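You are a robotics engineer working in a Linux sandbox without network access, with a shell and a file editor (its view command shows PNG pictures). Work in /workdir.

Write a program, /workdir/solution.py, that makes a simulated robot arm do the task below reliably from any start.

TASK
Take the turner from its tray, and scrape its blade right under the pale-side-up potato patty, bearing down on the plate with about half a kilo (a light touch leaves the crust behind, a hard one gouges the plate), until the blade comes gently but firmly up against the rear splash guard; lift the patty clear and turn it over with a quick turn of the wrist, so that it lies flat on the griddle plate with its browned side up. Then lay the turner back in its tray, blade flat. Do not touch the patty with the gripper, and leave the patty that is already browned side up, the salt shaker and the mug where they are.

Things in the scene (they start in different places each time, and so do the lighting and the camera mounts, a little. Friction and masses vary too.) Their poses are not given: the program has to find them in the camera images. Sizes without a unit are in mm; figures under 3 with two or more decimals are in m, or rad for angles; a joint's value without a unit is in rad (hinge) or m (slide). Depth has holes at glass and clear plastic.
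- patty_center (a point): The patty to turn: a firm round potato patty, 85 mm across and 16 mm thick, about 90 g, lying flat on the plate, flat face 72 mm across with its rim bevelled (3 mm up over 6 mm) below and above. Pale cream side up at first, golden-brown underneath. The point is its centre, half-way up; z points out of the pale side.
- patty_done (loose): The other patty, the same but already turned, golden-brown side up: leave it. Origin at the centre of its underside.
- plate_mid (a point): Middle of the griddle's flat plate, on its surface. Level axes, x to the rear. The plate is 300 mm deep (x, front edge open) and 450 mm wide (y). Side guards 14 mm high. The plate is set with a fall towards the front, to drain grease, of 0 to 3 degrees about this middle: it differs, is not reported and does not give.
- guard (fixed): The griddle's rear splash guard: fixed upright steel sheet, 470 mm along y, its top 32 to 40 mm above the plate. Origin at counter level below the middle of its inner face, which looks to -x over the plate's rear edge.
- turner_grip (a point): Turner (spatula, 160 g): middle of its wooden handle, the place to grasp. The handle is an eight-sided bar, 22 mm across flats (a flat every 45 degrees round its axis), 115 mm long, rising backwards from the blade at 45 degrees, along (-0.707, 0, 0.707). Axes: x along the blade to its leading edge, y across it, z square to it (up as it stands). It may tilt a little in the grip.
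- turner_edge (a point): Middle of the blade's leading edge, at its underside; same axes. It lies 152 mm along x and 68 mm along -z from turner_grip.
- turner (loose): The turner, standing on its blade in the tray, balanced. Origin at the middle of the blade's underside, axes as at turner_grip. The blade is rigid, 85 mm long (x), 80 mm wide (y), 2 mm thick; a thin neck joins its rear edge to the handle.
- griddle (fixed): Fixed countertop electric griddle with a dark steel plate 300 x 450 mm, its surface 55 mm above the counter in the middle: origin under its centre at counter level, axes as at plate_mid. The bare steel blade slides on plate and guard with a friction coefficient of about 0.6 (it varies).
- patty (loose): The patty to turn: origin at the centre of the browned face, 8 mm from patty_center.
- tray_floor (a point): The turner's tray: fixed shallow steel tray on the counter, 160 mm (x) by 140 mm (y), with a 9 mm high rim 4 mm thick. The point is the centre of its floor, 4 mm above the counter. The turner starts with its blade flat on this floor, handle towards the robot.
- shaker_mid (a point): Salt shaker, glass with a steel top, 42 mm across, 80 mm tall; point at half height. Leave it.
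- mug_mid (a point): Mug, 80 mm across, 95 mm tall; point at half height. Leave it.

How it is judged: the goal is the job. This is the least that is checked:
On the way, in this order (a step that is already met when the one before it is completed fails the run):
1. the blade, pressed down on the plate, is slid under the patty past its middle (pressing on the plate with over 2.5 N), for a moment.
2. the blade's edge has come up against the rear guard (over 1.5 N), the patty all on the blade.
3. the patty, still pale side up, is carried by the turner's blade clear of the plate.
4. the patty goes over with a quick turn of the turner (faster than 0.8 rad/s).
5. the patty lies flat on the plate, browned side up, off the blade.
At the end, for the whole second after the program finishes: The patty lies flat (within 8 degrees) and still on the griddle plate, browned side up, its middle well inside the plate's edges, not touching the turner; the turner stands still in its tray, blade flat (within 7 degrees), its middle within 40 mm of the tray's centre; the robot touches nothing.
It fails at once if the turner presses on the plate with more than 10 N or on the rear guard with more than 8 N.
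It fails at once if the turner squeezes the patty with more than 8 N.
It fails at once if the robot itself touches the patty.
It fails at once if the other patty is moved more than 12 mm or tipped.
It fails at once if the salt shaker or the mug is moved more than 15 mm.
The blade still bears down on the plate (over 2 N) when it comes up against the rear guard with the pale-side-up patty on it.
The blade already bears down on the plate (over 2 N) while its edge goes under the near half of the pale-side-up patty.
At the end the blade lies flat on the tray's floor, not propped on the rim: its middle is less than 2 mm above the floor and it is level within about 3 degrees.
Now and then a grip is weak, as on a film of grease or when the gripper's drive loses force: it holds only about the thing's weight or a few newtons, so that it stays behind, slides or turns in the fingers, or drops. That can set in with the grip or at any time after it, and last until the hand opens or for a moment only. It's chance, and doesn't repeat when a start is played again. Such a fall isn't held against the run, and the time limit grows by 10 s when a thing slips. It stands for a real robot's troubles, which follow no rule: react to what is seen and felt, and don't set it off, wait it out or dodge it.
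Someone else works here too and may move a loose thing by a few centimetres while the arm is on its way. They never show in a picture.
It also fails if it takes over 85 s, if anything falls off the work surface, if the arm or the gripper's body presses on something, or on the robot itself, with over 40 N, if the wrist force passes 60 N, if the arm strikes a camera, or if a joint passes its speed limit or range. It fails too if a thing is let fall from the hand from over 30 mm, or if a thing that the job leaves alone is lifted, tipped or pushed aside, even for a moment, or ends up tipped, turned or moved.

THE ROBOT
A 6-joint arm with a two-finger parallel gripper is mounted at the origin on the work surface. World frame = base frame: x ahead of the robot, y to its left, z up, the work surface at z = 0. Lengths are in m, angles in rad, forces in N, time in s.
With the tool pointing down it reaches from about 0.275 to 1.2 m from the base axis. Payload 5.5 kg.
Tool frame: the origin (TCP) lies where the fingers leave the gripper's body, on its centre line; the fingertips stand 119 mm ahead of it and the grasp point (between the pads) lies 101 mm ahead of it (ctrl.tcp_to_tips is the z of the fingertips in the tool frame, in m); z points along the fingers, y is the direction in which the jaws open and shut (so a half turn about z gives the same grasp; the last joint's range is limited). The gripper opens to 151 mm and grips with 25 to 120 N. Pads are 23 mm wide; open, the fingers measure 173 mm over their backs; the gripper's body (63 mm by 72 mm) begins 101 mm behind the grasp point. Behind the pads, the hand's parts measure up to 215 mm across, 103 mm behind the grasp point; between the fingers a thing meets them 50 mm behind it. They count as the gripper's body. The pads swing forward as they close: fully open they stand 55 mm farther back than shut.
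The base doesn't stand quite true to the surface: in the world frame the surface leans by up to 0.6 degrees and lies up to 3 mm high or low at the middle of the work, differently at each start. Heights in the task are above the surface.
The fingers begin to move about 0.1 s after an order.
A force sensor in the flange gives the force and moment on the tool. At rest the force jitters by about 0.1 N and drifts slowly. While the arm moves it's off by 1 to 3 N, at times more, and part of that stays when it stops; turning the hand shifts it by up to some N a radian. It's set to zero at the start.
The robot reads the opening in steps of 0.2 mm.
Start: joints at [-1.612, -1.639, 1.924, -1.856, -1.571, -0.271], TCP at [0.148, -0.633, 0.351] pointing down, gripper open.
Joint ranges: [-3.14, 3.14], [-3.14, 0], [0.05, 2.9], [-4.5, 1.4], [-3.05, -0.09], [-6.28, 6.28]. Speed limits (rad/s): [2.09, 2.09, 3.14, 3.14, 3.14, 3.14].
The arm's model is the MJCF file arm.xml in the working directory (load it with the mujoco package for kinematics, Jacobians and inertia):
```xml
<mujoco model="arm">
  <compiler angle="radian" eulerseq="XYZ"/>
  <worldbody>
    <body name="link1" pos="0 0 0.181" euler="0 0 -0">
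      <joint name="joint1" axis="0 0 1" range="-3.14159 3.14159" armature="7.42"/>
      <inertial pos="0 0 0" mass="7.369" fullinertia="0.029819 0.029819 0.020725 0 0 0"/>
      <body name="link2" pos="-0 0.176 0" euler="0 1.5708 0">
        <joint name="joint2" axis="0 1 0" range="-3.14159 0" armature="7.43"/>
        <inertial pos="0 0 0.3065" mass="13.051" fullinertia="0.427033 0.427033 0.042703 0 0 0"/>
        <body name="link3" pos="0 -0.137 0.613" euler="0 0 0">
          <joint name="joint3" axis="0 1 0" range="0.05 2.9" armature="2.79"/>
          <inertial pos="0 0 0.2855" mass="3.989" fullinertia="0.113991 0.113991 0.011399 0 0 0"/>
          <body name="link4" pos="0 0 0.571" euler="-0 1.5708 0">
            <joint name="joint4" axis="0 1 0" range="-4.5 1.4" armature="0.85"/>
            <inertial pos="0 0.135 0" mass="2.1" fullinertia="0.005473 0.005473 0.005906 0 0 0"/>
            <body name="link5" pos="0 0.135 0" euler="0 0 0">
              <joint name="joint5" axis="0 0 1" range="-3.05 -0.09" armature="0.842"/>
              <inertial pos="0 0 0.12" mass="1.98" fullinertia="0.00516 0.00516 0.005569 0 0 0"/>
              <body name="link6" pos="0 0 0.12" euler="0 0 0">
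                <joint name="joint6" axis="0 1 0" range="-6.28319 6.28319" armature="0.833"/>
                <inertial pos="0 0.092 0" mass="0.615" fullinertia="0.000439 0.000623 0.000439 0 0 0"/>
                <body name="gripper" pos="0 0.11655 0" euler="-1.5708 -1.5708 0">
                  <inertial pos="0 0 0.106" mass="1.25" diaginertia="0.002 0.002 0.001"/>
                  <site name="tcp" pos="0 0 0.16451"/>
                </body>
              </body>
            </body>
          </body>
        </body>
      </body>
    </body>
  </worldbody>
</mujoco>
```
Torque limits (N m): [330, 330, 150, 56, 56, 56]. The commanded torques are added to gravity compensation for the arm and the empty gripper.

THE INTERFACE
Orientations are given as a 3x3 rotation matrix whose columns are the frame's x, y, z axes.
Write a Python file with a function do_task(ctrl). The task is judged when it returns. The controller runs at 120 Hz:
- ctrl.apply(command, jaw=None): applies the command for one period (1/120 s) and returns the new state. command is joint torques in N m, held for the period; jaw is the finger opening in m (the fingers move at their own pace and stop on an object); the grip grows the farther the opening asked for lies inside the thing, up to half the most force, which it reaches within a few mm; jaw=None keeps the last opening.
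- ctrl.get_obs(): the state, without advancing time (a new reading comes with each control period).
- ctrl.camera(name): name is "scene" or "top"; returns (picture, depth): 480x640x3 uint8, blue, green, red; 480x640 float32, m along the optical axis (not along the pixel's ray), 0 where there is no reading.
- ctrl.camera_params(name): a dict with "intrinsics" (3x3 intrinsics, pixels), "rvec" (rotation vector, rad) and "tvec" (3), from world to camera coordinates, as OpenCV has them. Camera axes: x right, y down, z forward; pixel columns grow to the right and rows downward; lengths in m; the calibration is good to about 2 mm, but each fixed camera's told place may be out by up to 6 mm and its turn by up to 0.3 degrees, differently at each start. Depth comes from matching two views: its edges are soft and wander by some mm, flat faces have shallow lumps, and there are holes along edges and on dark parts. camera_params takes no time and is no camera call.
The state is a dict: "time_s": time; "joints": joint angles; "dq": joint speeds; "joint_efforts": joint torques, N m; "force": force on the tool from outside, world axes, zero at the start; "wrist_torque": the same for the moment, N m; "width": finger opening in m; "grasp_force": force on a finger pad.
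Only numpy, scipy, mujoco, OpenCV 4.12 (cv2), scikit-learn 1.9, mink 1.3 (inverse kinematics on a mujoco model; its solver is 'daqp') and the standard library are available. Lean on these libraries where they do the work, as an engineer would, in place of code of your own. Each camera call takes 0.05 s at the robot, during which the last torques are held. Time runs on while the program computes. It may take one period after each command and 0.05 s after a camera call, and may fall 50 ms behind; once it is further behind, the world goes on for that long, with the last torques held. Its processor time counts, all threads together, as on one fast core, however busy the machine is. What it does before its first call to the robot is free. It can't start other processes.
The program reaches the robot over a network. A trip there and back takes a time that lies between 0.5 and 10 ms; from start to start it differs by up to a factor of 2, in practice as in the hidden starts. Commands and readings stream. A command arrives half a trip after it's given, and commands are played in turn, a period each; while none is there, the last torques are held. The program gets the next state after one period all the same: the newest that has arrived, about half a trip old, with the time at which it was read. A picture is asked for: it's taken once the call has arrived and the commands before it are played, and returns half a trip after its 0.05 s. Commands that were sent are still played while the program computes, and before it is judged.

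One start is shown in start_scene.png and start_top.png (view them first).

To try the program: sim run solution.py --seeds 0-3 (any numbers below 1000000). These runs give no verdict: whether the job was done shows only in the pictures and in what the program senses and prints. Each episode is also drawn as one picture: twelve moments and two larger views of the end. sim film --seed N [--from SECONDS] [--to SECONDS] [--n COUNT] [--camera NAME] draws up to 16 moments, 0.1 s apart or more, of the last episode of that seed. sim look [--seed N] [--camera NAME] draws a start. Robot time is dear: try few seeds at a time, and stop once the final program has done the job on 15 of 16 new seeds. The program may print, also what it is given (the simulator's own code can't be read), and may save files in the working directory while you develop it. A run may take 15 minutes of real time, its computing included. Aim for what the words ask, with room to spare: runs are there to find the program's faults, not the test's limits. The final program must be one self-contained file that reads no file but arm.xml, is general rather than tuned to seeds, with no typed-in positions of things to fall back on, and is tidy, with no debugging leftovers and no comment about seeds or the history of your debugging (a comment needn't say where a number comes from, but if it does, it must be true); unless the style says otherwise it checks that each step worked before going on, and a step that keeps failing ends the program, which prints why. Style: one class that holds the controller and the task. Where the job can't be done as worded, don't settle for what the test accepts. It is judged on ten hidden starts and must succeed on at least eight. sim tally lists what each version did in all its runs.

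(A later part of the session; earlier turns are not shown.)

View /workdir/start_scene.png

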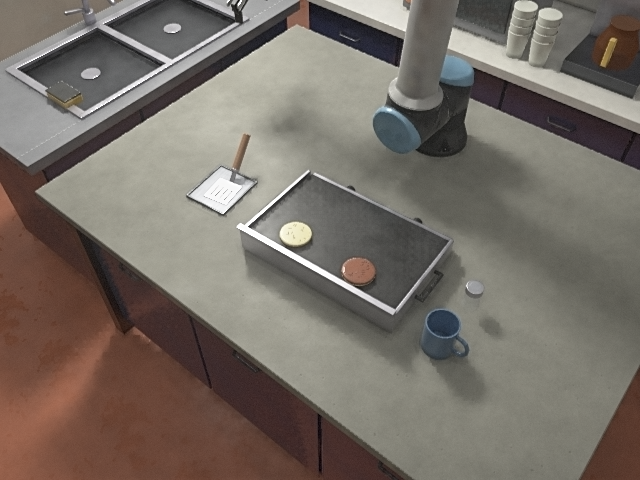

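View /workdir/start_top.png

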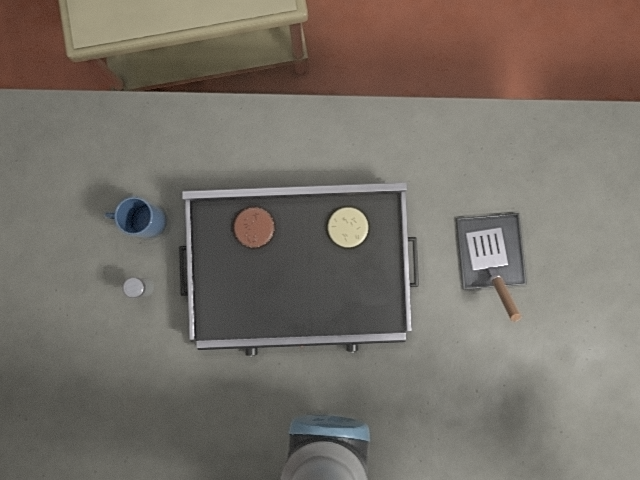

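```bash
cd /workdir; cat > solution.py <<'E'
"""Turn the pale-side-up patty on the griddle with the turner, then put the turner back.

Poses are 4x4 matrices. The turner's pose is that of the middle of its leading edge.
The hand takes the handle from the right, jaws on its upper and lower flats: the jaws
then bear the scraping moment, and the hand swings up and over as the blade rolls left.
"""
from collections import Counter
from itertools import product
from types import SimpleNamespace

import cv2
import mink
import mujoco
import numpy as np
from scipy.spatial.transform import Rotation

DT = 1 / 120
X, Y, Z = np.eye(3)
inv, norm = np.linalg.inv, np.linalg.norm


def pose(position=(0, 0, 0), turn=(0, 0, 0)):
    """Pose from a position and a rotation vector."""
    T = np.eye(4)
    T[:3, :3] = cv2.Rodrigues(np.array(turn, float))[0]
    T[:3, 3] = position
    return T


def pivot(point, turn):
    """A turn about a point."""
    return pose(point, turn) @ pose(-point)


def frame(origin, x, z):
    """Pose with the given z axis, and its x axis as near to x as can be."""
    z = z / norm(z)
    y = np.cross(z, x)
    y = y / norm(y)
    T = np.eye(4)
    T[:3] = np.c_[np.cross(y, z), y, z, origin]
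    return T


def place(T, points):
    return np.asarray(points) @ T[:3, :3].T + T[:3, 3]


def local(T, points):
    return (np.asarray(points) - T[:3, 3]) @ T[:3, :3]


def laid_on(ground, T):
    """The pose T dropped flat onto the xy plane of the pose ground."""
    return frame(place(ground, local(ground, T[:3, 3]) * (1, 1, 0)), T[:3, 0], ground[:3, 2])


def turn_of(T):
    return Rotation.from_matrix(T[:3, :3]).as_rotvec()


def ease(u):
    """Minimum-jerk step from 0 to 1."""
    u = np.clip(u, 0, 1)
    return u ** 3 * (10 - 15 * u + 6 * u * u)


def rectangle(length, width, z=0.0):
    return np.array([[a * length / 2, b * width / 2, z]
                     for a, b in ((1, 1), (-1, 1), (-1, -1), (1, -1))])


def rings(count, *radii_and_heights):
    angles = (np.arange(count) + 0.5) * 2 * np.pi / count
    return np.array([[r * np.cos(a), r * np.sin(a), z]
                     for r, z in radii_and_heights for a in angles])


# The things.
BLADE_LENGTH, BLADE_WIDTH = 0.085, 0.080
BLADE_MID = -BLADE_LENGTH / 2 * X
BLADE_SIDE = BLADE_MID + BLADE_WIDTH / 2 * Y
BLADE = rectangle(BLADE_LENGTH, BLADE_WIDTH, 0.002) + BLADE_MID
GRIP = np.array([-0.152, 0, 0.068])
HANDLE_AXIS, JAW_AXIS = (Z - X) / np.sqrt(2), (Z + X) / np.sqrt(2)
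HANDLE_LENGTH = 0.115
HANDLE_FRAME = frame(GRIP, Y, HANDLE_AXIS)
HANDLE = place(HANDLE_FRAME, rings(8, (0.0119, -HANDLE_LENGTH / 2), (0.0119, HANDLE_LENGTH / 2)))
TURNER_WEIGHT, PATTY_WEIGHT = 1.57, 0.88
PATTY_RADIUS, PATTY_HALF = 0.0425, 0.008
PATTY = rings(24, (PATTY_RADIUS, 0), (PATTY_RADIUS, 0.005), (0.036, PATTY_HALF))
PLATE_HALF, PLATE_HEIGHT = np.array([0.150, 0.225]), 0.055
PLATE = rectangle(*2 * PLATE_HALF, 0.014)
TRAY_HALF, TRAY_FLOOR, TRAY_RIM = np.array([0.080, 0.070]), 0.004, 0.004
TRAY = np.r_[rectangle(*2 * TRAY_HALF, -TRAY_FLOOR), rectangle(*2 * TRAY_HALF, 0.009)]

# Outlines with the map they show in, and twists by which a guessed pose may be out.
BLADE_PART, HANDLE_PART = (BLADE, "bright"), (HANDLE, "warm")
SLIDING = np.diag([0.02, 0.02, 0, 0, 0, 0.2])[[0, 1, 5]]
LOOSE = np.diag([0.01, 0.01, 0.01, 0.1, 0.1, 0.1])
BETWEEN_PADS = np.array([[*0.01 * HANDLE_AXIS, 0, 0, 0], [*0.01 * Y, 0, 0, 0],
                         [*0.003 * JAW_AXIS, 0, 0, 0], [0, 0, 0, *0.1 * JAW_AXIS]])

# The hand.
GRASP_REACH = 0.101
MOMENT_ORIGIN = -0.281 * Z  # in the tool frame: the point that the wrist moment refers to
HAND_SWEEP = np.radians(22)  # from square to the handle, towards its end
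JAW_OPEN, JAW_SHUT = 0.054, 0.008
JOINT_SPEEDS = 0.85 * np.array([2.09, 2.09, 3.14, 3.14, 3.14, 3.14])
KP, KD, KI = 400.0, 28.0, 1500.0  # joint servo, per unit of inertia

# The job.
CARRY_HEIGHT = 0.045  # of the blade over the plate
PRESS, GUARD_PUSH, MOST_PUSH = 4.9, 2.4, 6.8
YIELD = 0.0012  # m/s per newton of error in the press
SCRAPE_PITCH, SCRAPE_SPEED, GUARD_SPEED = np.radians(2.6), 0.03, 0.005
GAUGE_ROLL = np.radians(50)
FLIP_ROLL, FLIP_RATE, FLIP_GAP, FLIP_PUSH = np.radians(126), 1.5, 0.004, 0.03


class Failure(Exception):
    """The job cannot go on."""


class Setback(Exception):
    """A step did not work and can be tried again."""


class Slip(Setback):
    """The turner is no longer held as it should be."""


class PattyTurner:
    """The arm's controller, its sight and the task."""

    def __init__(self, ctrl):
        cv2.setNumThreads(1)
        self.ctrl = ctrl
        self.model = mujoco.MjModel.from_xml_path("arm.xml")
        self.data = mujoco.MjData(self.model)
        self.ik = mink.Configuration(self.model)
        self.ik_task = mink.FrameTask("tcp", "site", position_cost=1.0, orientation_cost=0.3)
        self.cameras = []
        for name in ("top", "scene"):
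            told = ctrl.camera_params(name)
            self.cameras.append(SimpleNamespace(
                name=name, K=np.array(told["intrinsics"]),
                pose=inv(pose(np.ravel(told["tvec"]), np.ravel(told["rvec"])))))
        self.top, self.scene = self.cameras

        self.obs = ctrl.get_obs()
        self.refs = [np.array(self.obs["joints"])] * 4
        self.integral, self.steady_torque, self.wrench, self.tare = np.zeros((4, 6))
        self.ik.update(self.refs[0])
        self.target = self.home = self.ik.get_transform_frame_to_world("tcp", "site").as_matrix()
        self.velocity = np.zeros(3)
        self.jaw = JAW_OPEN

        self.counter = self.plate = self.tray = self.other_patty = None
        self.in_hand = self.as_grasped = None  # the turner in the tool frame: now, and at first
        self.level_gap = self.rolled_gap = None  # the blade's reckoned height when it touches
        self.turned = False

    def say(self, text):
        print(f"{self.obs['time_s']:5.1f} s  {text}")

    # ------------------------------------------------------------------ motion

    @property
    def turner(self):
        return self.target @ self.in_hand

    def joints_for(self, hand, near, rounds=2):
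        self.ik.update(near)
        self.ik_task.set_target(mink.SE3.from_matrix(hand))
        for _ in range(rounds):
            step = mink.solve_ik(self.ik, [self.ik_task], 1.0, "daqp", damping=1e-6, limits=[])
            self.ik.integrate_inplace(step, min(1.0, 0.3 / (np.abs(step).max() + 1e-9)))
        return self.ik.q

    def step(self, hand):
        """One control period towards a hand pose: inverse dynamics plus PID."""
        self.target = hand
        self.refs = self.refs[1:] + [self.joints_for(hand, self.refs[-1])]
        older, old, now, ahead = self.refs
        # Readings are late, so they are compared with an earlier reference than is fed forward.
        error = old - self.obs["joints"]
        speed_error = (now - older) / (2 * DT) - self.obs["dq"]
        self.integral = np.clip(self.integral + KI * error * DT, -5, 5)
        wanted = (ahead - 2 * now + old) / DT ** 2 + KP * error + KD * speed_error + self.integral
        self.model.opt.gravity[:] = 0  # the robot compensates it
        self.data.qpos[:], self.data.qvel[:], self.data.qacc[:] = now, (ahead - old) / (2 * DT), wanted
        self.model.opt.disableflags |= mujoco.mjtDisableBit.mjDSBL_CONSTRAINT
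        mujoco.mj_inverse(self.model, self.data)
        torque = self.data.qfrc_inverse.copy()
        self.steady_torque += 0.2 * (torque - self.steady_torque)
        self.obs = self.ctrl.apply(torque, self.jaw)
        self.wrench += 0.35 * (np.r_[self.obs["force"], self.obs["wrist_torque"]] - self.wrench)

    def glide(self, velocity):
        """One control period of translation, at a smoothed velocity."""
        self.velocity += 0.25 * (velocity - self.velocity)
        self.step(pose(self.velocity * DT) @ self.target)

    def hold(self, seconds):
        """Stand still; returns the mean force and moment."""
        readings = []
        for _ in range(round(seconds / DT)):
            self.glide(0)
            readings.append(self.wrench.copy())
        return np.mean(readings, axis=0)

    def shortest_time(self, path):
        """Seconds that the joints need for path(0..1) at an even pace; inf if it is out of reach."""
        joints = [self.refs[-1]]
        for s in np.linspace(0, 1, 17)[1:]:
            joints.append(self.joints_for(path(s), joints[-1], 3))
        low, high = self.model.jnt_range.T
        steps = np.abs(np.diff(joints, axis=0))
        if steps.max() > 0.6 or np.any((joints[1:] < low + 0.03) | (joints[1:] > high - 0.03)):
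            return np.inf
        return len(steps) * (steps / JOINT_SPEEDS).max()

    def line_to(self, goal, held):
        """The hand's path that takes the frame 'held', fixed to it, straight to a goal."""
        start = self.target @ held
        way = inv(start) @ goal
        turn, to_hand = turn_of(way), inv(held)
        return lambda s: start @ pose(s * way[:3, 3], s * turn) @ to_hand

    def move(self, goal, held=np.eye(4), speed=0.25, turn_speed=1.0):
        """Take a frame fixed to the hand straight to a goal, at the given mean speeds."""
        way, path = inv(self.target @ held) @ goal, self.line_to(goal, held)
        seconds = max(0.4 + norm(way[:3, 3]) / speed, 0.4 + norm(turn_of(way)) / turn_speed,
                      1.9 * self.shortest_time(path))
        if np.isinf(seconds):
            raise Failure("the arm cannot reach where it has to go")
        for s in ease(np.linspace(0, 1, round(seconds / DT))):
            self.step(path(s))

    def carry(self, goal, **speeds):
        """Move the turner to a pose, the blade's left side on a straight line."""
        self.move(goal @ pose(BLADE_SIDE), self.in_hand @ pose(BLADE_SIDE), **speeds)

    def aloft(self, T):
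        """The turner's pose T, raised until the whole of it is at carrying height."""
        lowest = place(T, np.r_[BLADE, HANDLE])[:, 2].min()
        return pose(max(0, self.plate[2, 3] + CARRY_HEIGHT - lowest) * Z) @ T

    # ------------------------------------------------------------------- touch

    def zero_sensor(self):
        self.hold(0.08)
        self.tare = self.hold(0.2)

    def feel(self, point=np.zeros(3), trust=0.3):
        """Forces on a point of the turner: up from the plate, and back from the guard.

        The hand reaches in from the side, so both show in the wrist moment, which is much
        steadier than the force reading; trust is the share given to the latter.
        """
        axes = self.plate[:3, :3]
        force, moment = (self.wrench - self.tare).reshape(2, 3) @ axes
        lever = (place(self.turner, point) - place(self.target, MOMENT_ORIGIN)) @ axes
        return trust * np.array([force[2], -force[0]]) + (1 - trust) * moment[[0, 2]] / lever[1]

    def gripping(self):
        return 0.014 < self.obs["width"] < 0.032

    def check_grip(self):
        if not self.gripping():
            raise Slip("the handle is not between the fingers")
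        if self.obs["grasp_force"] < 25:
            raise Slip("the grip has lost its force")

    def lower(self, ground, point, force):
        """Lower the turner until a point of it meets the ground with a force.

        Returns the point's reckoned height then, or None if it met nothing firm.
        """
        self.zero_sensor()
        while (height := local(ground, place(self.turner, point))[2]) > -0.011:
            if self.feel(point, trust=0.1)[0] > force:
                break
            self.glide(-0.009 * Z)
        else:
            height = None
        self.hold(0.1)
        return height

    # ------------------------------------------------------------------- sight

    def look(self):
        """Take a picture with each camera, and make maps in which the things stand out."""
        for camera in self.cameras:
            self.hold(0.1)
            self.obs = self.ctrl.apply(self.steady_torque.copy(), self.jaw)
            picture, camera.depth = self.ctrl.camera(camera.name)
            blue, green, red = cv2.split(cv2.GaussianBlur(picture.astype(np.float32), (0, 0), 0.7))
            camera.bright = np.log(blue + green + red + 30)
            camera.dark = -camera.bright
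            camera.warm = (red - blue) / 80
            camera.saturation = (red - blue) / (red + 15)
            camera.yellowness = (green - blue) / np.maximum(red - blue, 1)
            camera.pale = ((camera.saturation > 0.12) & (camera.yellowness > 0.62)).astype(np.uint8)
            camera.brown = ((camera.saturation > 0.2) & (camera.yellowness < 0.6)).astype(np.uint8)

    @staticmethod
    def project(camera, points):
        rays = local(camera.pose, points) @ camera.K.T
        return rays[..., :2] / rays[..., 2:]

    @staticmethod
    def rays(camera, pixels):
        pixels = np.atleast_2d(pixels)
        return np.c_[pixels, np.ones(len(pixels))] @ (camera.pose[:3, :3] @ inv(camera.K)).T

    def cloud(self, camera):
        pixels = np.indices(camera.depth.shape)[::-1].reshape(2, -1).T
        rays = self.rays(camera, pixels).reshape(*camera.depth.shape, 3)
        return camera.pose[:3, 3] + rays * camera.depth[..., None]

    @staticmethod
    def fit_plane(points, at):
        """The plane through most of the points, as a pose over the place 'at'."""
        rows = np.c_[points[:, :2] - at, np.ones(len(points))]
        keep = np.ones(len(points), bool)
        for _ in range(6):
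            fit = np.linalg.lstsq(rows[keep], points[keep, 2], rcond=None)[0]
            miss = points[:, 2] - rows @ fit
            keep = np.abs(miss) < 2.5 * miss[keep].std()
        return frame(np.r_[at, fit[2]], X, np.r_[-fit[:2], 1])

    def edges(self, camera, corners, shade, reach):
        """Seek a convex shape's outline, within reach pixels, where the named map falls off.

        Returns points on the outline, their normals in the picture, how far out the edge
        lies at each, and whether there is one.
        """
        hull = cv2.convexHull(self.project(camera, corners).astype(np.float32), returnPoints=False)
        loop = corners[np.r_[hull[:, 0], hull[0]]]
        sides = np.diff(self.project(camera, loop), axis=0)
        lengths = norm(sides, axis=1) + 1e-9
        along = np.r_[0, np.cumsum(lengths)]
        stops = np.arange(1, along[-1], 2.0)
        points = np.transpose([np.interp(stops, along, column) for column in loop.T])
        normals = (sides[:, ::-1] * (1, -1) / lengths[:, None])[np.searchsorted(along, stops) - 1]
        offsets = np.arange(-reach - 1, reach + 1.01, 1 / 8)
        probes = self.project(camera, points)[:, None] + normals[:, None] * offsets[:, None]
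        profile = cv2.remap(getattr(camera, shade), probes.astype(np.float32), None, cv2.INTER_CUBIC)
        fall = cv2.blur(profile[:, :-16] - profile[:, 16:], (9, 1))
        best = fall.argmax(axis=1)
        found = (fall.max(axis=1) > 0.1) & (best > 0) & (best < fall.shape[1] - 1)
        return points, normals, offsets[best + 8], found

    def fit(self, T, parts, cameras, freedom, reaches=(6, 4, 2, 2)):
        """Refine a pose so that its parts' outlines lie on edges in the pictures.

        The rows of freedom are twists, in the pose's own frame, by which it may be out.
        Returns the pose, and the share of the outlines that was seen there.
        """
        total = np.zeros(len(freedom))
        for reach in reaches:
            rows, misses, seen = [], [], []
            for (corners, shade), camera in product(parts, cameras):
                points, normals, miss, found = self.edges(camera, place(T, corners), shade, reach)
                own = local(T, points)
                nudged = own + 1e-3 * (freedom[:, None, :3] + np.cross(freedom[:, None, 3:], own))
                shift = self.project(camera, place(T, nudged)) - self.project(camera, points)
                rows.append(1e3 * (shift * normals).sum(axis=-1).T[found])
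                misses.append(miss[found])
                seen.append(np.mean(found & (np.abs(miss) < 1.3)))
            rows, misses = np.concatenate(rows), np.concatenate(misses)
            change = np.zeros(len(freedom))
            for scale in (reach, reach / 2, reach / 3, reach / 3):
                weighted = rows.T / (1 + ((misses - rows @ change) / scale) ** 2)
                change = np.linalg.solve(weighted @ rows + np.eye(len(freedom)), weighted @ misses - total)
            total += change
            T = T @ pose(*np.split(change @ freedom, 2))
        return T, np.mean(seen)

    def blobs(self, camera, mask, least):
        """Pixels and rough place of each patch of a mask that lies over the counter."""
        count, labels, stats, _ = cv2.connectedComponentsWithStats(mask)
        for label in range(1, count):
            left, top, width, height, area = stats[label]
            if least < area < 4000:
                rows, columns = np.nonzero(labels[top:top + height, left:left + width] == label)
                pixels, depth = np.c_[columns + left, rows + top], camera.depth[rows + top, columns + left]
                if np.any(depth > 0):
                    ray = self.rays(camera, pixels.mean(axis=0))[0]
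                    spot = camera.pose[:3, 3] + ray * np.median(depth[depth > 0])
                    if -0.02 < spot[2] < 0.25 and norm(spot - self.plate[:3, 3]) < 0.7:
                        yield pixels, spot

    @staticmethod
    def round_patches(mask, size):
        mask = cv2.morphologyEx(mask, cv2.MORPH_CLOSE, np.ones((3, 3)))
        return cv2.morphologyEx(mask, cv2.MORPH_OPEN, cv2.getStructuringElement(cv2.MORPH_ELLIPSE, (size, size)))

    def over_plate(self, point, margin=0.0):
        return np.all(np.abs(local(self.plate, point)[:2]) < PLATE_HALF - margin)

    def patties_seen(self, camera, colour, ground):
        """Centres, in the frame 'ground', of the patties of a colour that lie flat on it."""
        centres, eye = [], local(ground, camera.pose[:3, 3])
        for _, spot in self.blobs(camera, self.round_patches(getattr(camera, colour), 15), 300):
            ray = local(ground, spot) - eye
            guess = eye + ray * (PATTY_HALF - eye[2]) / ray[2]
            T, seen = self.fit(ground @ pose(guess), [(PATTY, "warm")], [camera], SLIDING[:2])
            if seen > 0.55 and self.over_plate(T[:3, 3]):
                centres.append(local(ground, T[:3, 3]))
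        return centres

    def patties(self, colour, ground):
        """The same, from the top camera unless the other one sees more of them."""
        return max((self.patties_seen(camera, colour, ground) for camera in self.cameras), key=len)

    def find_griddle(self):
        """Find counter and plate, and shift the cameras so that they agree on their height."""
        clouds = [self.cloud(camera) for camera in self.cameras]
        raised = (np.abs(clouds[0][..., 2] - PLATE_HEIGHT - 0.01) < 0.035).astype(np.uint8)
        raised = cv2.morphologyEx(raised, cv2.MORPH_CLOSE, np.ones((5, 5)))
        raised = cv2.morphologyEx(raised, cv2.MORPH_OPEN, np.ones((41, 41)))
        count, labels, stats, _ = cv2.connectedComponentsWithStats(raised)
        if count < 2:
            raise Failure("the griddle is not in sight")
        griddle = clouds[0][(labels == 1 + stats[1:, cv2.CC_STAT_AREA].argmax()) & (self.top.depth > 0)]
        middle, _, angle = cv2.minAreaRect(griddle[:, :2].astype(np.float32))
        rough = pose((*middle, 0), np.radians((angle + 45) % 90 - 45) * Z)

        counters, falls = [], []
        for camera, cloud in zip(self.cameras, clouds):
            points = cloud[camera.saturation < 0.15][::3]
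            x, y, z = np.abs(local(rough, points)).T
            beside = (z < 0.025) & (x < 0.3) & (y < 0.6) & ((x > 0.2) | (y > 0.28))
            counters.append(self.fit_plane(points[beside], middle))
            plate = self.fit_plane(points[(z < 0.1) & (x < 0.13) & (y < 0.2)], middle)
            falls.append((counters[-1] - plate)[:3, 2] @ rough[:3, 0])
        # The counter is known to lie nearer to z = 0 than either camera can tell.
        height = 0.3 * np.mean(counters, axis=0)[2, 3]
        for camera, counter in zip(self.cameras, counters):
            camera.pose[2, 3] += height - counter[2, 3]
        self.counter = frame((*middle, height), rough[:3, 0], np.mean(counters, axis=0)[:3, 2])
        guess = self.counter @ pose(PLATE_HEIGHT * Z, -np.average(falls, weights=(3, 1)) * Y)
        self.plate, seen = self.fit(guess, [(PLATE, "dark")], [self.top], SLIDING, (12, 8, 5, 3, 3))
        if seen < 0.6:
            raise Failure("the plate's outline is not clear")

    def align_cameras(self):
        """Shift the cameras sideways so that they agree on where the patties lie."""
        sights = [[self.patties_seen(camera, colour, self.plate) for colour in ("pale", "brown")]
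                  for camera in self.cameras]
        gaps = [scene[0] - top[0] for top, scene in zip(*sights) if len(top) == len(scene) == 1]
        if not gaps or [len(found) for found in sights[0]] != [1, 1]:
            raise Failure("did not find one pale and one browned patty on the plate")
        gap = self.plate[:3, :3] @ np.mean(gaps, axis=0) * (1, 1, 0)
        for T, share in ((self.top.pose, 0.4), (self.plate, 0.4), (self.scene.pose, -0.6)):
            T[:3, 3] += share * gap
        self.other_patty = sights[0][1][0]

    def find_tray(self, turner):
        """Pose of the tray's floor: the dark rectangle round the blade."""
        near = laid_on(self.counter @ pose(TRAY_FLOOR * Z), turner @ pose(BLADE_MID))
        fits = [self.fit(near @ pose(shift), [(TRAY, "dark")], self.cameras, SLIDING, (14, 9, 5, 3, 2))
                for shift in ((0, 0, 0), *rectangle(0.03, 0.03))]
        tray, seen = max(fits, key=lambda fit: fit[1])
        if seen < 0.3:
            raise Failure("did not find the tray")
        return tray

    def best_turner(self, guesses, freedom):
        """Of many guesses at the turner's pose, refine those that put wood and steel where they show."""
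        guesses = np.array(guesses).reshape(-1, 4, 4)
        border = np.r_[BLADE, (BLADE + np.roll(BLADE, 1, axis=0)) / 2] - BLADE_MID
        probes = (("brown", GRIP + np.outer(np.linspace(-0.05, 0.05, 9), HANDLE_AXIS), 1.0),
                  ("bright", BLADE_MID + 0.85 * border, 0.7), ("dark", BLADE_MID + 1.15 * border, 0.7))
        scores = np.zeros(len(guesses))
        for (shade, points, weight), camera in product(probes, self.cameras):
            points = points @ guesses[:, :3, :3].transpose(0, 2, 1) + guesses[:, None, :3, 3]
            pixels = self.project(camera, points).astype(np.float32)
            scores += weight * cv2.remap(getattr(camera, shade), pixels, None, cv2.INTER_NEAREST,
                                         borderMode=cv2.BORDER_REPLICATE).mean(axis=1)
        fits = []
        for T in guesses[np.argsort(-scores)[:5]]:
            self.hold(0.025)  # the servo must keep running
            fits.append(self.fit(T, [BLADE_PART, HANDLE_PART], self.cameras, freedom, (5, 3, 2, 2)))
        return max(fits, key=lambda fit: fit[1])

    def handle_rays(self, camera):
        """For each brown patch too slim for a patty, the rays to its two ends."""
        patties = cv2.dilate(self.round_patches(camera.brown, 19), np.ones((5, 5)))
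        for pixels, _ in self.blobs(camera, cv2.subtract(camera.brown, patties), 60):
            middle = pixels.mean(axis=0)
            along = np.linalg.svd(pixels - middle, full_matrices=False)[2][0]
            along *= np.sqrt(3) * ((pixels - middle) @ along).std()
            yield self.rays(camera, [middle - along, middle + along])

    def find_turner(self):
        """Pose of the turner at rest, or None, and whether it stands on its blade."""
        eye, guesses = self.top.pose[:3, 3], []
        base = self.scene.pose[:3, 3] - eye
        rolls = np.array([pose(turn=a * Z) @ inv(HANDLE_FRAME) for a in np.radians(np.arange(0, 360, 6))])
        for top, scene, order in product(*map(self.handle_rays, self.cameras), (1, -1)):
            ends = np.array([eye + a * np.linalg.lstsq(np.c_[a, -b], base, rcond=None)[0][0]
                             for a, b in zip(top, scene[::order])])
            if abs(norm(ends[1] - ends[0]) - HANDLE_LENGTH) < 0.05 and np.all(np.abs(ends[:, 2] - 0.1) < 0.13):
                for sign, tilt in product((1, -1), product((-0.08, 0, 0.08), repeat=2)):
                    axis = frame(ends.mean(axis=0), X + Y + Z, sign * (ends[1] - ends[0]))
                    guesses.append(axis @ pose(turn=(*tilt, 0)) @ rolls)
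        T, seen = self.best_turner(guesses, LOOSE) if guesses else (None, 0)
        if seen < 0.4:
            return None, False
        ground = self.plate if self.over_plate(place(T, BLADE_MID)) else self.counter @ pose(TRAY_FLOOR * Z)
        flat, seen = self.fit(laid_on(ground, T), [BLADE_PART], self.cameras, SLIDING, (4, 3, 2, 2))
        if seen < 0.5:
            flat = laid_on(ground, T)
        standing = T[:3, 2] @ ground[:3, 2] > 0.98 and norm(place(flat, GRIP) - place(T, GRIP)) < 0.012
        return (flat if standing else T), standing

    def sight_held_turner(self):
        """Look, and correct where the turner sits in the hand. Returns whether it was seen."""
        self.look()
        T, seen = self.fit(self.turner, [BLADE_PART], self.cameras, BETWEEN_PADS, (4, 3, 2, 2))
        if seen < 0.85:
            both = [BLADE_PART, HANDLE_PART]
            kept, seen = self.fit(self.turner, both, self.cameras, BETWEEN_PADS, (3, 2, 2))
            swings = np.array([pivot(GRIP, a * JAW_AXIS) for a in np.radians(np.arange(-100, 101, 2.5))])
            slides = np.array([pose(a * HANDLE_AXIS + b * Y)
                               for a, b in product(np.arange(-0.06, 0.07, 0.006), (-0.008, 0, 0.008))])
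            T, seen_moved = self.best_turner(self.target @ self.as_grasped @ swings[:, None] @ slides, BETWEEN_PADS)
            if max(seen, seen_moved) < 0.3:
                return False
            T = T if seen_moved > seen + 0.08 else kept
            blade, seen = self.fit(T, [BLADE_PART], self.cameras, BETWEEN_PADS, (2, 2))
            T = blade if seen > 0.6 else T
        self.in_hand = inv(self.target) @ T
        return True

    def check_turner(self):
        """Make sure, by feel and by sight, that the turner is still held as it was taken."""
        self.check_grip()
        if not self.sight_held_turner():
            raise Slip("the turner is not to be seen in the hand")
        moved = inv(self.as_grasped) @ self.in_hand
        shift, turn = norm(place(moved, GRIP) - GRIP), np.degrees(norm(turn_of(moved)))
        if shift > 0.012 or turn > 5:
            raise Slip(f"the turner has moved {1e3 * shift:.0f} mm and {turn:.0f} degrees in the fingers")

    # ------------------------------------------------------ taking and leaving

    def locate_turner(self):
        """Look for the turner at rest, from out of the way if the arm hides it."""
        self.look()
        turner, standing = self.find_turner()
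        if turner is None:
            self.move(pose(0.1 * Z) @ self.target)
            self.move(self.home)
            self.look()
            turner, standing = self.find_turner()
        if turner is None:
            raise Failure("the turner is not in sight")
        return turner, standing

    @staticmethod
    def hand_on(turner, standing):
        """The hand's pose for taking the turner."""
        side, sweep = -Y, HAND_SWEEP
        if turner[2, 1] > 0.5:  # it lies on its right side
            side, sweep = Y, np.radians(45)
        back = np.cos(sweep) * side + np.sin(sweep) * HANDLE_AXIS
        # A fallen handle lies low, so it is taken with the fingertips.
        reach = GRASP_REACH + (0 if turner[2, 2] > 0.7 else 0.009)
        hand = turner @ frame(GRIP + reach * back, np.cross(JAW_AXIS, back), -back)
        return pose(0.002 * Z) @ hand if standing else hand

    def work_jaws(self, opening):
        """Open or shut the jaws slowly, the hand giving way to what they meet."""
        self.zero_sensor()
        count = round(abs(opening - self.jaw) / 0.07 / DT)
        for self.jaw in np.r_[np.linspace(self.jaw, opening, count), np.full(30, opening)]:
            give = 0.001 * (self.wrench - self.tare)[:3] if opening == JAW_SHUT else 0
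            self.glide(np.clip(give, -0.02, 0.02))

    def pick_up(self):
        turner, standing = self.locate_turner()
        for _ in range(4):
            before = pose(0.02 * Z) @ self.hand_on(turner, standing) @ pose(-0.065 * Z)
            tips, there = place(self.target, GRASP_REACH * Z), place(before, GRASP_REACH * Z)
            safe = self.plate[2, 3] + 0.17
            if norm(tips - there) > 0.06 and tips[2] < safe:
                self.move(pose((safe - tips[2]) * Z) @ self.target)
                self.move(pose(max(0, safe - there[2]) * Z) @ before)
            self.move(before)
            earlier, (turner, standing) = turner, self.locate_turner()
            if norm(place(turner, GRIP) - place(earlier, GRIP)) < 0.005:
                break
        else:
            raise Setback("the turner does not keep still")
        self.move(self.hand_on(turner, standing), speed=0.12)
        self.in_hand = self.as_grasped = inv(self.target) @ turner
        self.work_jaws(JAW_SHUT)
        self.check_grip()
        on_plate = standing and self.over_plate(turner[:3, 3])
        self.carry(pose((0.008 if on_plate else 0.015) * Z) @ self.turner, speed=0.05)
        if turner[2, 2] > 0.7:
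            self.check_turner()
        self.say("holding the turner")
        if not standing:
            self.lay_in_tray()

    def let_go(self):
        self.work_jaws(JAW_OPEN)
        self.in_hand = None
        self.move(self.target @ pose(-0.07 * Z), speed=0.15)

    def set_down(self, spot):
        """Stand the turner on its blade at a pose, by feel, and let go of it."""
        self.carry(pose(0.008 * Z) @ spot, speed=0.12)
        self.lower(spot, BLADE_MID, TURNER_WEIGHT * 0.8)
        self.let_go()

    def lay_in_tray(self):
        spot = self.tray @ pose(-BLADE_MID)
        if self.aloft(self.turner)[2, 3] > self.turner[2, 3] + 0.005:
            self.carry(self.aloft(self.turner), speed=0.15)
        self.carry(self.aloft(spot))
        for height in (0.03, None):
            if not (self.gripping() and self.sight_held_turner()):
                raise Slip("the turner was lost on the way to the tray")
            if height:
                self.carry(pose(height * Z) @ spot, speed=0.15)
        self.set_down(spot)

    def recover(self):
        """After a slip, stand the turner on the plate or in the tray, to take it afresh."""
        self.hold(0.1)
        if not (self.gripping() and self.sight_held_turner()):
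            self.let_go()
            return
        spot = laid_on(self.plate, self.turner @ pose(BLADE_MID))
        free = self.over_plate(spot[:3, 3], 0.048) and norm(local(self.plate, spot[:3, 3]) - self.other_patty) > 0.11
        spot = spot @ pose(-BLADE_MID)
        if free and not self.turned and np.isfinite(self.shortest_time(self.line_to(spot, self.in_hand))):
            self.set_down(spot)
        else:
            self.lay_in_tray()

    # --------------------------------------------------------------- the patty

    def pale_patty(self):
        """The pale patty's centre in the plate's frame, in the last pictures."""
        found = self.patties("pale", self.plate)
        if len(found) != 1:
            raise Setback("the pale patty is not to be seen lying on the plate")
        return found[0]

    def rolled(self, x, y, gap, roll):
        """The turner rolled to the left about its blade's left side, that at (x, y, gap) on the plate."""
        return self.plate @ pose((x, y, gap), -roll * X) @ pose(-BLADE_SIDE)

    @staticmethod
    def free_spot(patties, room, wish):
        """A place (x, y) near 'wish' for the blade's left side, with room to the left of it."""
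        spots = np.array(list(product(np.arange(-0.06, 0.031, 0.005), np.arange(-0.11, 0.046, 0.005))))
        clear = np.full(len(spots), 0.035)
        for patty in patties:
            nearest = np.clip(patty[:2], spots - (BLADE_LENGTH / 2, BLADE_WIDTH), spots + (BLADE_LENGTH / 2, room))
            clear = np.minimum(clear, norm(nearest - patty[:2], axis=1) - PATTY_RADIUS)
        return spots[np.argmax(clear - 0.05 * norm(spots - wish, axis=1))]

    def gauge(self):
        """Touch the plate with the rolled blade: the cameras cannot tell this height well enough."""
        x, y = local(self.plate, place(self.turner, BLADE_SIDE))[:2]
        self.carry(self.rolled(x, y, 0.013, GAUGE_ROLL))
        gap = self.lower(self.plate, BLADE_SIDE, 0.8)
        self.carry(self.rolled(x, y, 0.025, 0))
        before = place(self.turner, BLADE_SIDE)
        self.check_turner()
        if gap is None or norm(place(self.turner, BLADE_SIDE) - before) > 0.0025:
            raise Slip("the turner gave way when it was rolled onto the plate")
        self.rolled_gap = gap

    def go_to_plate(self):
        x, y = self.free_spot([self.pale_patty(), self.other_patty], 0.02, (-0.04, 0))
        self.carry(self.aloft(self.turner), speed=0.15)
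        self.carry(self.aloft(self.rolled(x, y, 0, 0)))
        self.check_turner()
        if self.rolled_gap is None:
            self.gauge()

    def edge(self):
        return local(self.plate, self.turner[:3, 3])

    def under(self, patty):
        """Whether the blade is already under the patty."""
        offset = self.edge() - patty
        return -PATTY_RADIUS < offset[0] < 0.07 and abs(offset[1]) < 0.03 and offset[2] < 0.008

    def line_up(self):
        """Set the blade's edge on the plate just before the pale patty; returns the patty's centre."""
        patty = self.pale_patty()
        if not self.under(patty) and (self.rolled_gap is None or not self.over_plate(self.turner[:3, 3])):
            self.go_to_plate()
            patty = self.pale_patty()
        for _ in range(4):
            start = self.edge()[:2] if self.under(patty) else patty[:2] - (PATTY_RADIUS + 0.018, 0)
            goal = self.plate @ pose((*start, 0.006), SCRAPE_PITCH * Y)
            if norm(self.edge()[:2] - start) > 0.012:
                if self.edge()[2] < 0.02:
                    self.carry(pose((0.025 - self.edge()[2]) * Z) @ self.turner)
                self.carry(pose(0.019 * Z) @ goal)
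                self.check_turner()
                if norm(self.pale_patty() - patty) > 0.004:
                    patty = self.pale_patty()
                    continue
            self.carry(goal, speed=0.1)
            self.level_gap = self.lower(self.plate, np.zeros(3), 0.8)
            if self.level_gap is None:
                raise Slip("the blade did not meet the plate")
            self.look()
            earlier, patty = patty, self.pale_patty()
            if self.under(patty) or norm(patty - earlier) < 0.004:
                return patty
            self.carry(pose(0.006 * Z) @ self.turner)
        raise Setback("the pale patty does not keep still")

    def scrape(self, patty):
        """Bear down on the plate, and slide the blade under the patty and up against the guard."""
        if abs(self.edge()[1] - self.other_patty[1]) < 2 * PATTY_RADIUS + 0.004:
            raise Failure("the browned patty lies between the pale one and the guard")
        near_guard = PLATE_HALF[0] - 0.009
        presses, drags, firm = [], [], 0
        try:
            for _ in range(round((7 + (near_guard - self.edge()[0]) / SCRAPE_SPEED) / DT)):
                self.check_grip()
                x, _, height = self.edge()
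                if height < self.level_gap - 0.0055:
                    raise Slip("the handle gives way under the press")
                press, push = self.feel()
                # The patty's weight on the blade presses on the plate without the wrist feeling it.
                press += PATTY_WEIGHT * np.interp(x - patty[0], (-PATTY_RADIUS, PATTY_RADIUS), (0, 1))
                if x < near_guard or len(drags) < 20:
                    limit = MOST_PUSH
                    speed = min(GUARD_SPEED + 3 * (near_guard - x), SCRAPE_SPEED, 0.012 * (limit - push))
                    if self.velocity @ self.plate[:3, 0] > GUARD_SPEED / 2:
                        presses.append(press)
                        drags.append(push)
                else:
                    limit = min(np.median(drags[-60:]) + GUARD_PUSH, MOST_PUSH)
                    speed = min(GUARD_SPEED, 0.002 * (limit - push))
                    firm += push > limit - 0.4
                if firm * DT > 0.4:
                    self.say(f"at the guard: pressed with {min(presses):.1f} to {max(presses):.1f} N, "
                             f"drag {np.median(drags[-60:]):.1f} N, push {push:.1f} N")
                    return
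                speed = min(speed, SCRAPE_SPEED * np.interp(press, (PRESS - 1.2, PRESS - 0.5), (0, 1)))
                self.glide(self.plate[:3, :3] @ (speed, 0, YIELD * (press - PRESS)))
            raise Setback("the blade did not come up against the guard")
        finally:
            self.hold(0.05)
            self.carry(self.plate @ pose((-0.003, 0, 0.0025)) @ inv(self.plate) @ self.turner)
            self.carry(self.plate @ pose((-0.017, 0, 0.004)) @ inv(self.plate) @ self.turner, speed=0.1)

    def lift(self, x, y):
        """Lift the patty clear, see that it is on the blade, and carry it to where it is to be turned."""
        self.carry(self.plate @ pose((*self.edge()[:2], 0.028)), speed=0.06)
        self.carry(self.rolled(x, y, 0.028, 0), speed=0.15)
        self.check_turner()
        if not any(norm((patty - BLADE_MID)[:2]) < 0.02 for patty in self.patties("pale", self.turner)):
            self.carry(self.rolled(x, y, 0.008, 0), speed=0.06)
            self.look()
            raise Setback("the patty is not squarely on the blade")

    def flip(self, x, y):
        """Roll the blade quickly about its left side, close over the plate, and push the patty over."""
        handle = HANDLE - BLADE_SIDE

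        def hand(s):
            roll = s * FLIP_ROLL
            gap = FLIP_GAP + self.level_gap + (self.rolled_gap - self.level_gap) * np.sin(roll) / np.sin(GAUGE_ROLL)
            # Past upright the handle swings below the blade's side: rise smoothly to keep it clear.
            dip = (handle[:, 1] * np.sin(roll) - handle[:, 2] * np.cos(roll) - 0.004) / 0.01
            gap += 0.01 * np.logaddexp.reduce(np.r_[0, dip[8:]])
            return self.rolled(x, y + FLIP_PUSH * ease((s - 0.45) / 0.6), gap, roll) @ inv(self.in_hand)

        self.move(hand(0), speed=0.06)
        cruise, ramp = max(FLIP_ROLL / FLIP_RATE, self.shortest_time(hand)), 0.4
        if FLIP_ROLL / cruise < 0.9:
            raise Failure("the arm cannot turn quickly enough here")
        times = np.arange(0, cruise + ramp + DT, DT)
        progress = np.cumsum(ease(times / ramp) * ease((cruise + ramp - times) / ramp))
        for s in progress / progress[-1]:
            self.step(hand(s))
        self.say(f"turned the wrist at {FLIP_ROLL / cruise:.1f} rad/s")
        self.carry(self.aloft(self.rolled(x, y - 0.01, 0.05, 0)), turn_speed=1.2)

    def turn_patty(self):
        self.scrape(self.line_up())
        spot = self.free_spot([self.other_patty], 0.16, (0.01, -0.07))
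        self.lift(*spot)
        self.flip(*spot)
        for _ in range(4):
            self.look()
            browned = self.patties("brown", self.plate)
            if len(browned) == 2 or self.patties("pale", self.plate):
                break
        self.turned = len(browned) == 2
        if self.turned:
            x, y, _ = 1e3 * max(browned, key=lambda patty: norm(patty - self.other_patty))
            self.say(f"the patty lies browned side up, ({x:.0f}, {y:.0f}) mm from the plate's middle")
        self.check_turner()
        if not self.turned:
            raise Setback("the patty did not go over")

    # ----------------------------------------------------------------- the job

    def in_tray(self):
        """Whether the turner is seen standing in the tray, its blade inside the rim."""
        turner, standing = self.locate_turner()
        corners = local(self.tray, place(turner, BLADE))[:, :2]
        return standing and np.all(np.abs(corners) < TRAY_HALF - TRAY_RIM - 0.003) and norm(corners.mean(axis=0)) < 0.03

    def run(self):
        self.look()
        self.find_griddle()
        self.align_cameras()
        self.tray = self.find_tray(self.locate_turner()[0])
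        tries, slipped = Counter(), False
        while True:
            if slipped:
                action = self.recover
            elif self.in_hand is not None:
                action = self.lay_in_tray if self.turned else self.turn_patty
            elif self.turned and self.in_tray():
                self.say("done: the turner stands in its tray")
                return
            else:
                action = self.pick_up
            tries[action] += 1
            if tries[action] > 5:
                raise Failure(f"the step '{action.__name__}' keeps failing")
            try:
                action()
                slipped = False
            except Setback as setback:
                self.say(setback)
                slipped = isinstance(setback, Slip)


def do_task(ctrl):
    job = PattyTurner(ctrl)
    try:
        job.run()
    except Failure as failure:
        job.say(f"giving up: {failure}")
    job.hold(0.2)
E
python - <<'E'
s=open('solution.py').read()
s=s.replace("        self.model.opt.gravity[:] = 0  # the robot compensates it\n","").replace("        self.model.opt.disableflags |= mujoco.mjtDisableBit.mjDSBL_CONSTRAINT\n","")
s=s.replace("        self.data = mujoco.MjData","        self.model.opt.gravity[:] = 0  # the robot compensates it\n        self.model.opt.disableflags |= mujoco.mjtDisableBit.mjDSBL_CONSTRAINT\n        self.data = mujoco.MjData")
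open('solution.py','w').write(s)
E
cat > e3.py <<'E'

def main(r):
    sh,lo,sc,ft=r.sight_held_turner,r.lower,r.scrape,r.find_turner
    def a():
        x=sh();D=inv(r.as_grasped)@r.in_hand;r.say(f'   sight {x} {(place(D,BLADE_MID)-BLADE_MID).round(4)*1e3} {np.degrees(turn_of(D)@JAW_AXIS):.1f} seen {r.fit(r.turner,[BLADE_PART],r.cameras,BETWEEN_PADS,(2,))[1]:.2f}');return x
    def b(*k):
        x=lo(*k);r.say(f'   touch {x and round(x*1e3,1)}');return x
    def c(p):
        r.say(f'   scrape {p} other {r.other_patty}');sc(p);r.say(f'   stop {(r.edge()-(-.02,0,.0065)).round(4)*1e3}')
    def d():
        T,s=ft()
        r.say(f'   turner {None if T is None or r.tray is None else (local(r.tray,place(T,BLADE_MID)).round(4)*1e3,np.degrees(turn_of(inv(r.tray)@T)).round(1))} {s}');return T,s
    r.sight_held_turner,r.lower,r.scrape,r.find_turner=a,b,c,d
    r.run();r.say(f"   end {r.patties('brown',r.plate)}");r.hold(.2)
E
cat solution.py e3.py log.py > t.py; sim run t.py --seeds 0-1; python pl.py 40436
```

View /workdir/pics/p.png

```text
seed 0: stopped at 42.38 s: the program stopped with an error, or used up its computing time (42.38 s, 0.07 s of it while the program computed)
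  peaks (forces smoothed over 0.04 s; joint_speed as a share of its limit): {'wrist_N': 7.44, 'joint_speed': 0.86}
  printed:
    Traceback (most recent call last):
      File "/workdir/t.py", line 885, in do_task
        finally: _pk.dump(dict(rows=np.array(c.rows),pics=c.pics,cams={n:(v.K,v.pose) for n,v in r.cameras.items()},plate=r.plate,counter=r.counter,in_hand=r.in_hand,extra=getattr(r,'extra',None)),open(f'data/log_{k}.pkl','wb'))
                                                                                                 ^^^^^^^^^^^^^^^
    AttributeError: 'list' object has no attribute 'items'
    log 40436
      0.8 s     turner None True
      1.3 s     turner (array([ 4.8,  4. , -0. ]), array([ 0. ,  0. , -1.8])) True
      3.6 s     turner (array([4.8, 4. , 0. ]), array([ 0. ,  0. , -1.9])) True
      6.8 s     sight True [-0.7  0.1 -0.7] -1.6 seen 1.00
      6.8 s  holding the turner
      9.8 s     sight True [0.6 0.3 0.4] -1.0 seen 0.98
     13.0 s     touch -0.2
     14.6 s     sight True [0.6 0.3 0.6] -1.0 seen 0.98
     15.6 s     sight True [0.4 0.2 0.2] -1.2 seen 1.00
     17.4 s     touch -0.7
     17.7 s     scrape [ 0.089 -0.114  0.008] other [0.082 0.113 0.008]
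     24.2 s  at the guard: pressed with 3.9 to 5.4 N, drag 3.7 N, push 6.5 N
     25.2 s     stop [ 147.6 -113.6   -1.1]
     27.6 s     sight True [-0.1  0.6 -1.5] -0.8 seen 0.72
     30.5 s  turned the wrist at 1.2 rad/s
     34.2 s  the patty lies browned side up, (-27, -15) mm from the plate's middle
     34.5 s     sight True [-0.8  4.8 -1. ] 0.5 seen 0.99
     36.5 s     sight True [-1.7  4.6 -4.1] 1.4 seen 0.70
     37.6 s     sight True [-1.7  4.4 -3.7] 0.9 seen 0.98
     39.7 s     touch -1.7
     42.2 s     turner (array([-0.3,  0.7,  0. ]), array([-0. ,  0. ,  0.4])) True
     42.2 s  done: the turner stands in its tray
     42.2 s     end [array([0.082, 0.113, 0.008]), array([-0.027, -0.015,  0.008])]
seed 1: stopped at 47.22 s: the program stopped with an error, or used up its computing time (47.22 s, 0.07 s of it while the program computed)
  peaks (forces smoothed over 0.04 s; joint_speed as a share of its limit): {'wrist_N': 7.75, 'joint_speed': 0.85}
  printed:
    Traceback (most recent call last):
      File "/workdir/t.py", line 885, in do_task
        finally: _pk.dump(dict(rows=np.array(c.rows),pics=c.pics,cams={n:(v.K,v.pose) for n,v in r.cameras.items()},plate=r.plate,counter=r.counter,in_hand=r.in_hand,extra=getattr(r,'extra',None)),open(f'data/log_{k}.pkl','wb'))
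                                                                                                 ^^^^^^^^^^^^^^^
    AttributeError: 'list' object has no attribute 'items'
    log 73721
      0.8 s     turner None True
      1.3 s     turner (array([-0.9, 13.3, -0. ]), array([ 0. , -0. ,  3.3])) True
      3.6 s     turner (array([-0.9, 13.4, -0. ]), array([ 0. , -0. ,  3.3])) True
      6.8 s     sight True [-0.6  0.6  0.4] -1.4 seen 1.00
      6.8 s  holding the turner
     10.0 s     sight True [ 0.1 -1.4  0.7] -0.7 seen 1.00
     13.7 s     touch -4.5
     15.2 s     sight True [ 0.  -1.3  1. ] -0.6 seen 1.00
     16.4 s     sight True [-0.2 -1.5  0.4] -0.2 seen 1.00
     18.4 s     touch -2.0
     18.6 s     scrape [0.082 0.086 0.008] other [ 0.077 -0.091  0.008]
     28.0 s  at the guard: pressed with 2.9 to 6.2 N, drag 5.6 N, push 6.8 N
     29.0 s     stop [147.9  85.7  -1.7]
     32.2 s     sight True [-0.4 -1.  -1.3] -0.3 seen 0.74
     35.3 s  turned the wrist at 1.2 rad/s
     39.0 s  the patty lies browned side up, (-50, 7) mm from the plate's middle
     39.3 s     sight True [-0.8  3.6 -0.5] 1.0 seen 1.00
     41.5 s     sight True [-2.1  5.  -2. ] 1.1 seen 0.78
     42.6 s     sight True [-2.   5.  -1.2] 0.9 seen 1.00
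     44.5 s     touch 0.6
     47.0 s     turner (array([-0.2,  0.1, -0. ]), array([ 0. , -0. ,  0.6])) True
     47.0 s  done: the turner stands in its tray
     47.0 s     end [array([ 0.077, -0.091,  0.008]), array([-0.05 ,  0.007,  0.008])]
seed 0 drawn, picture: /workdir/pics/film_10_0.png
seed 1 drawn, picture: /workdir/pics/film_10_1.png
2 run
```

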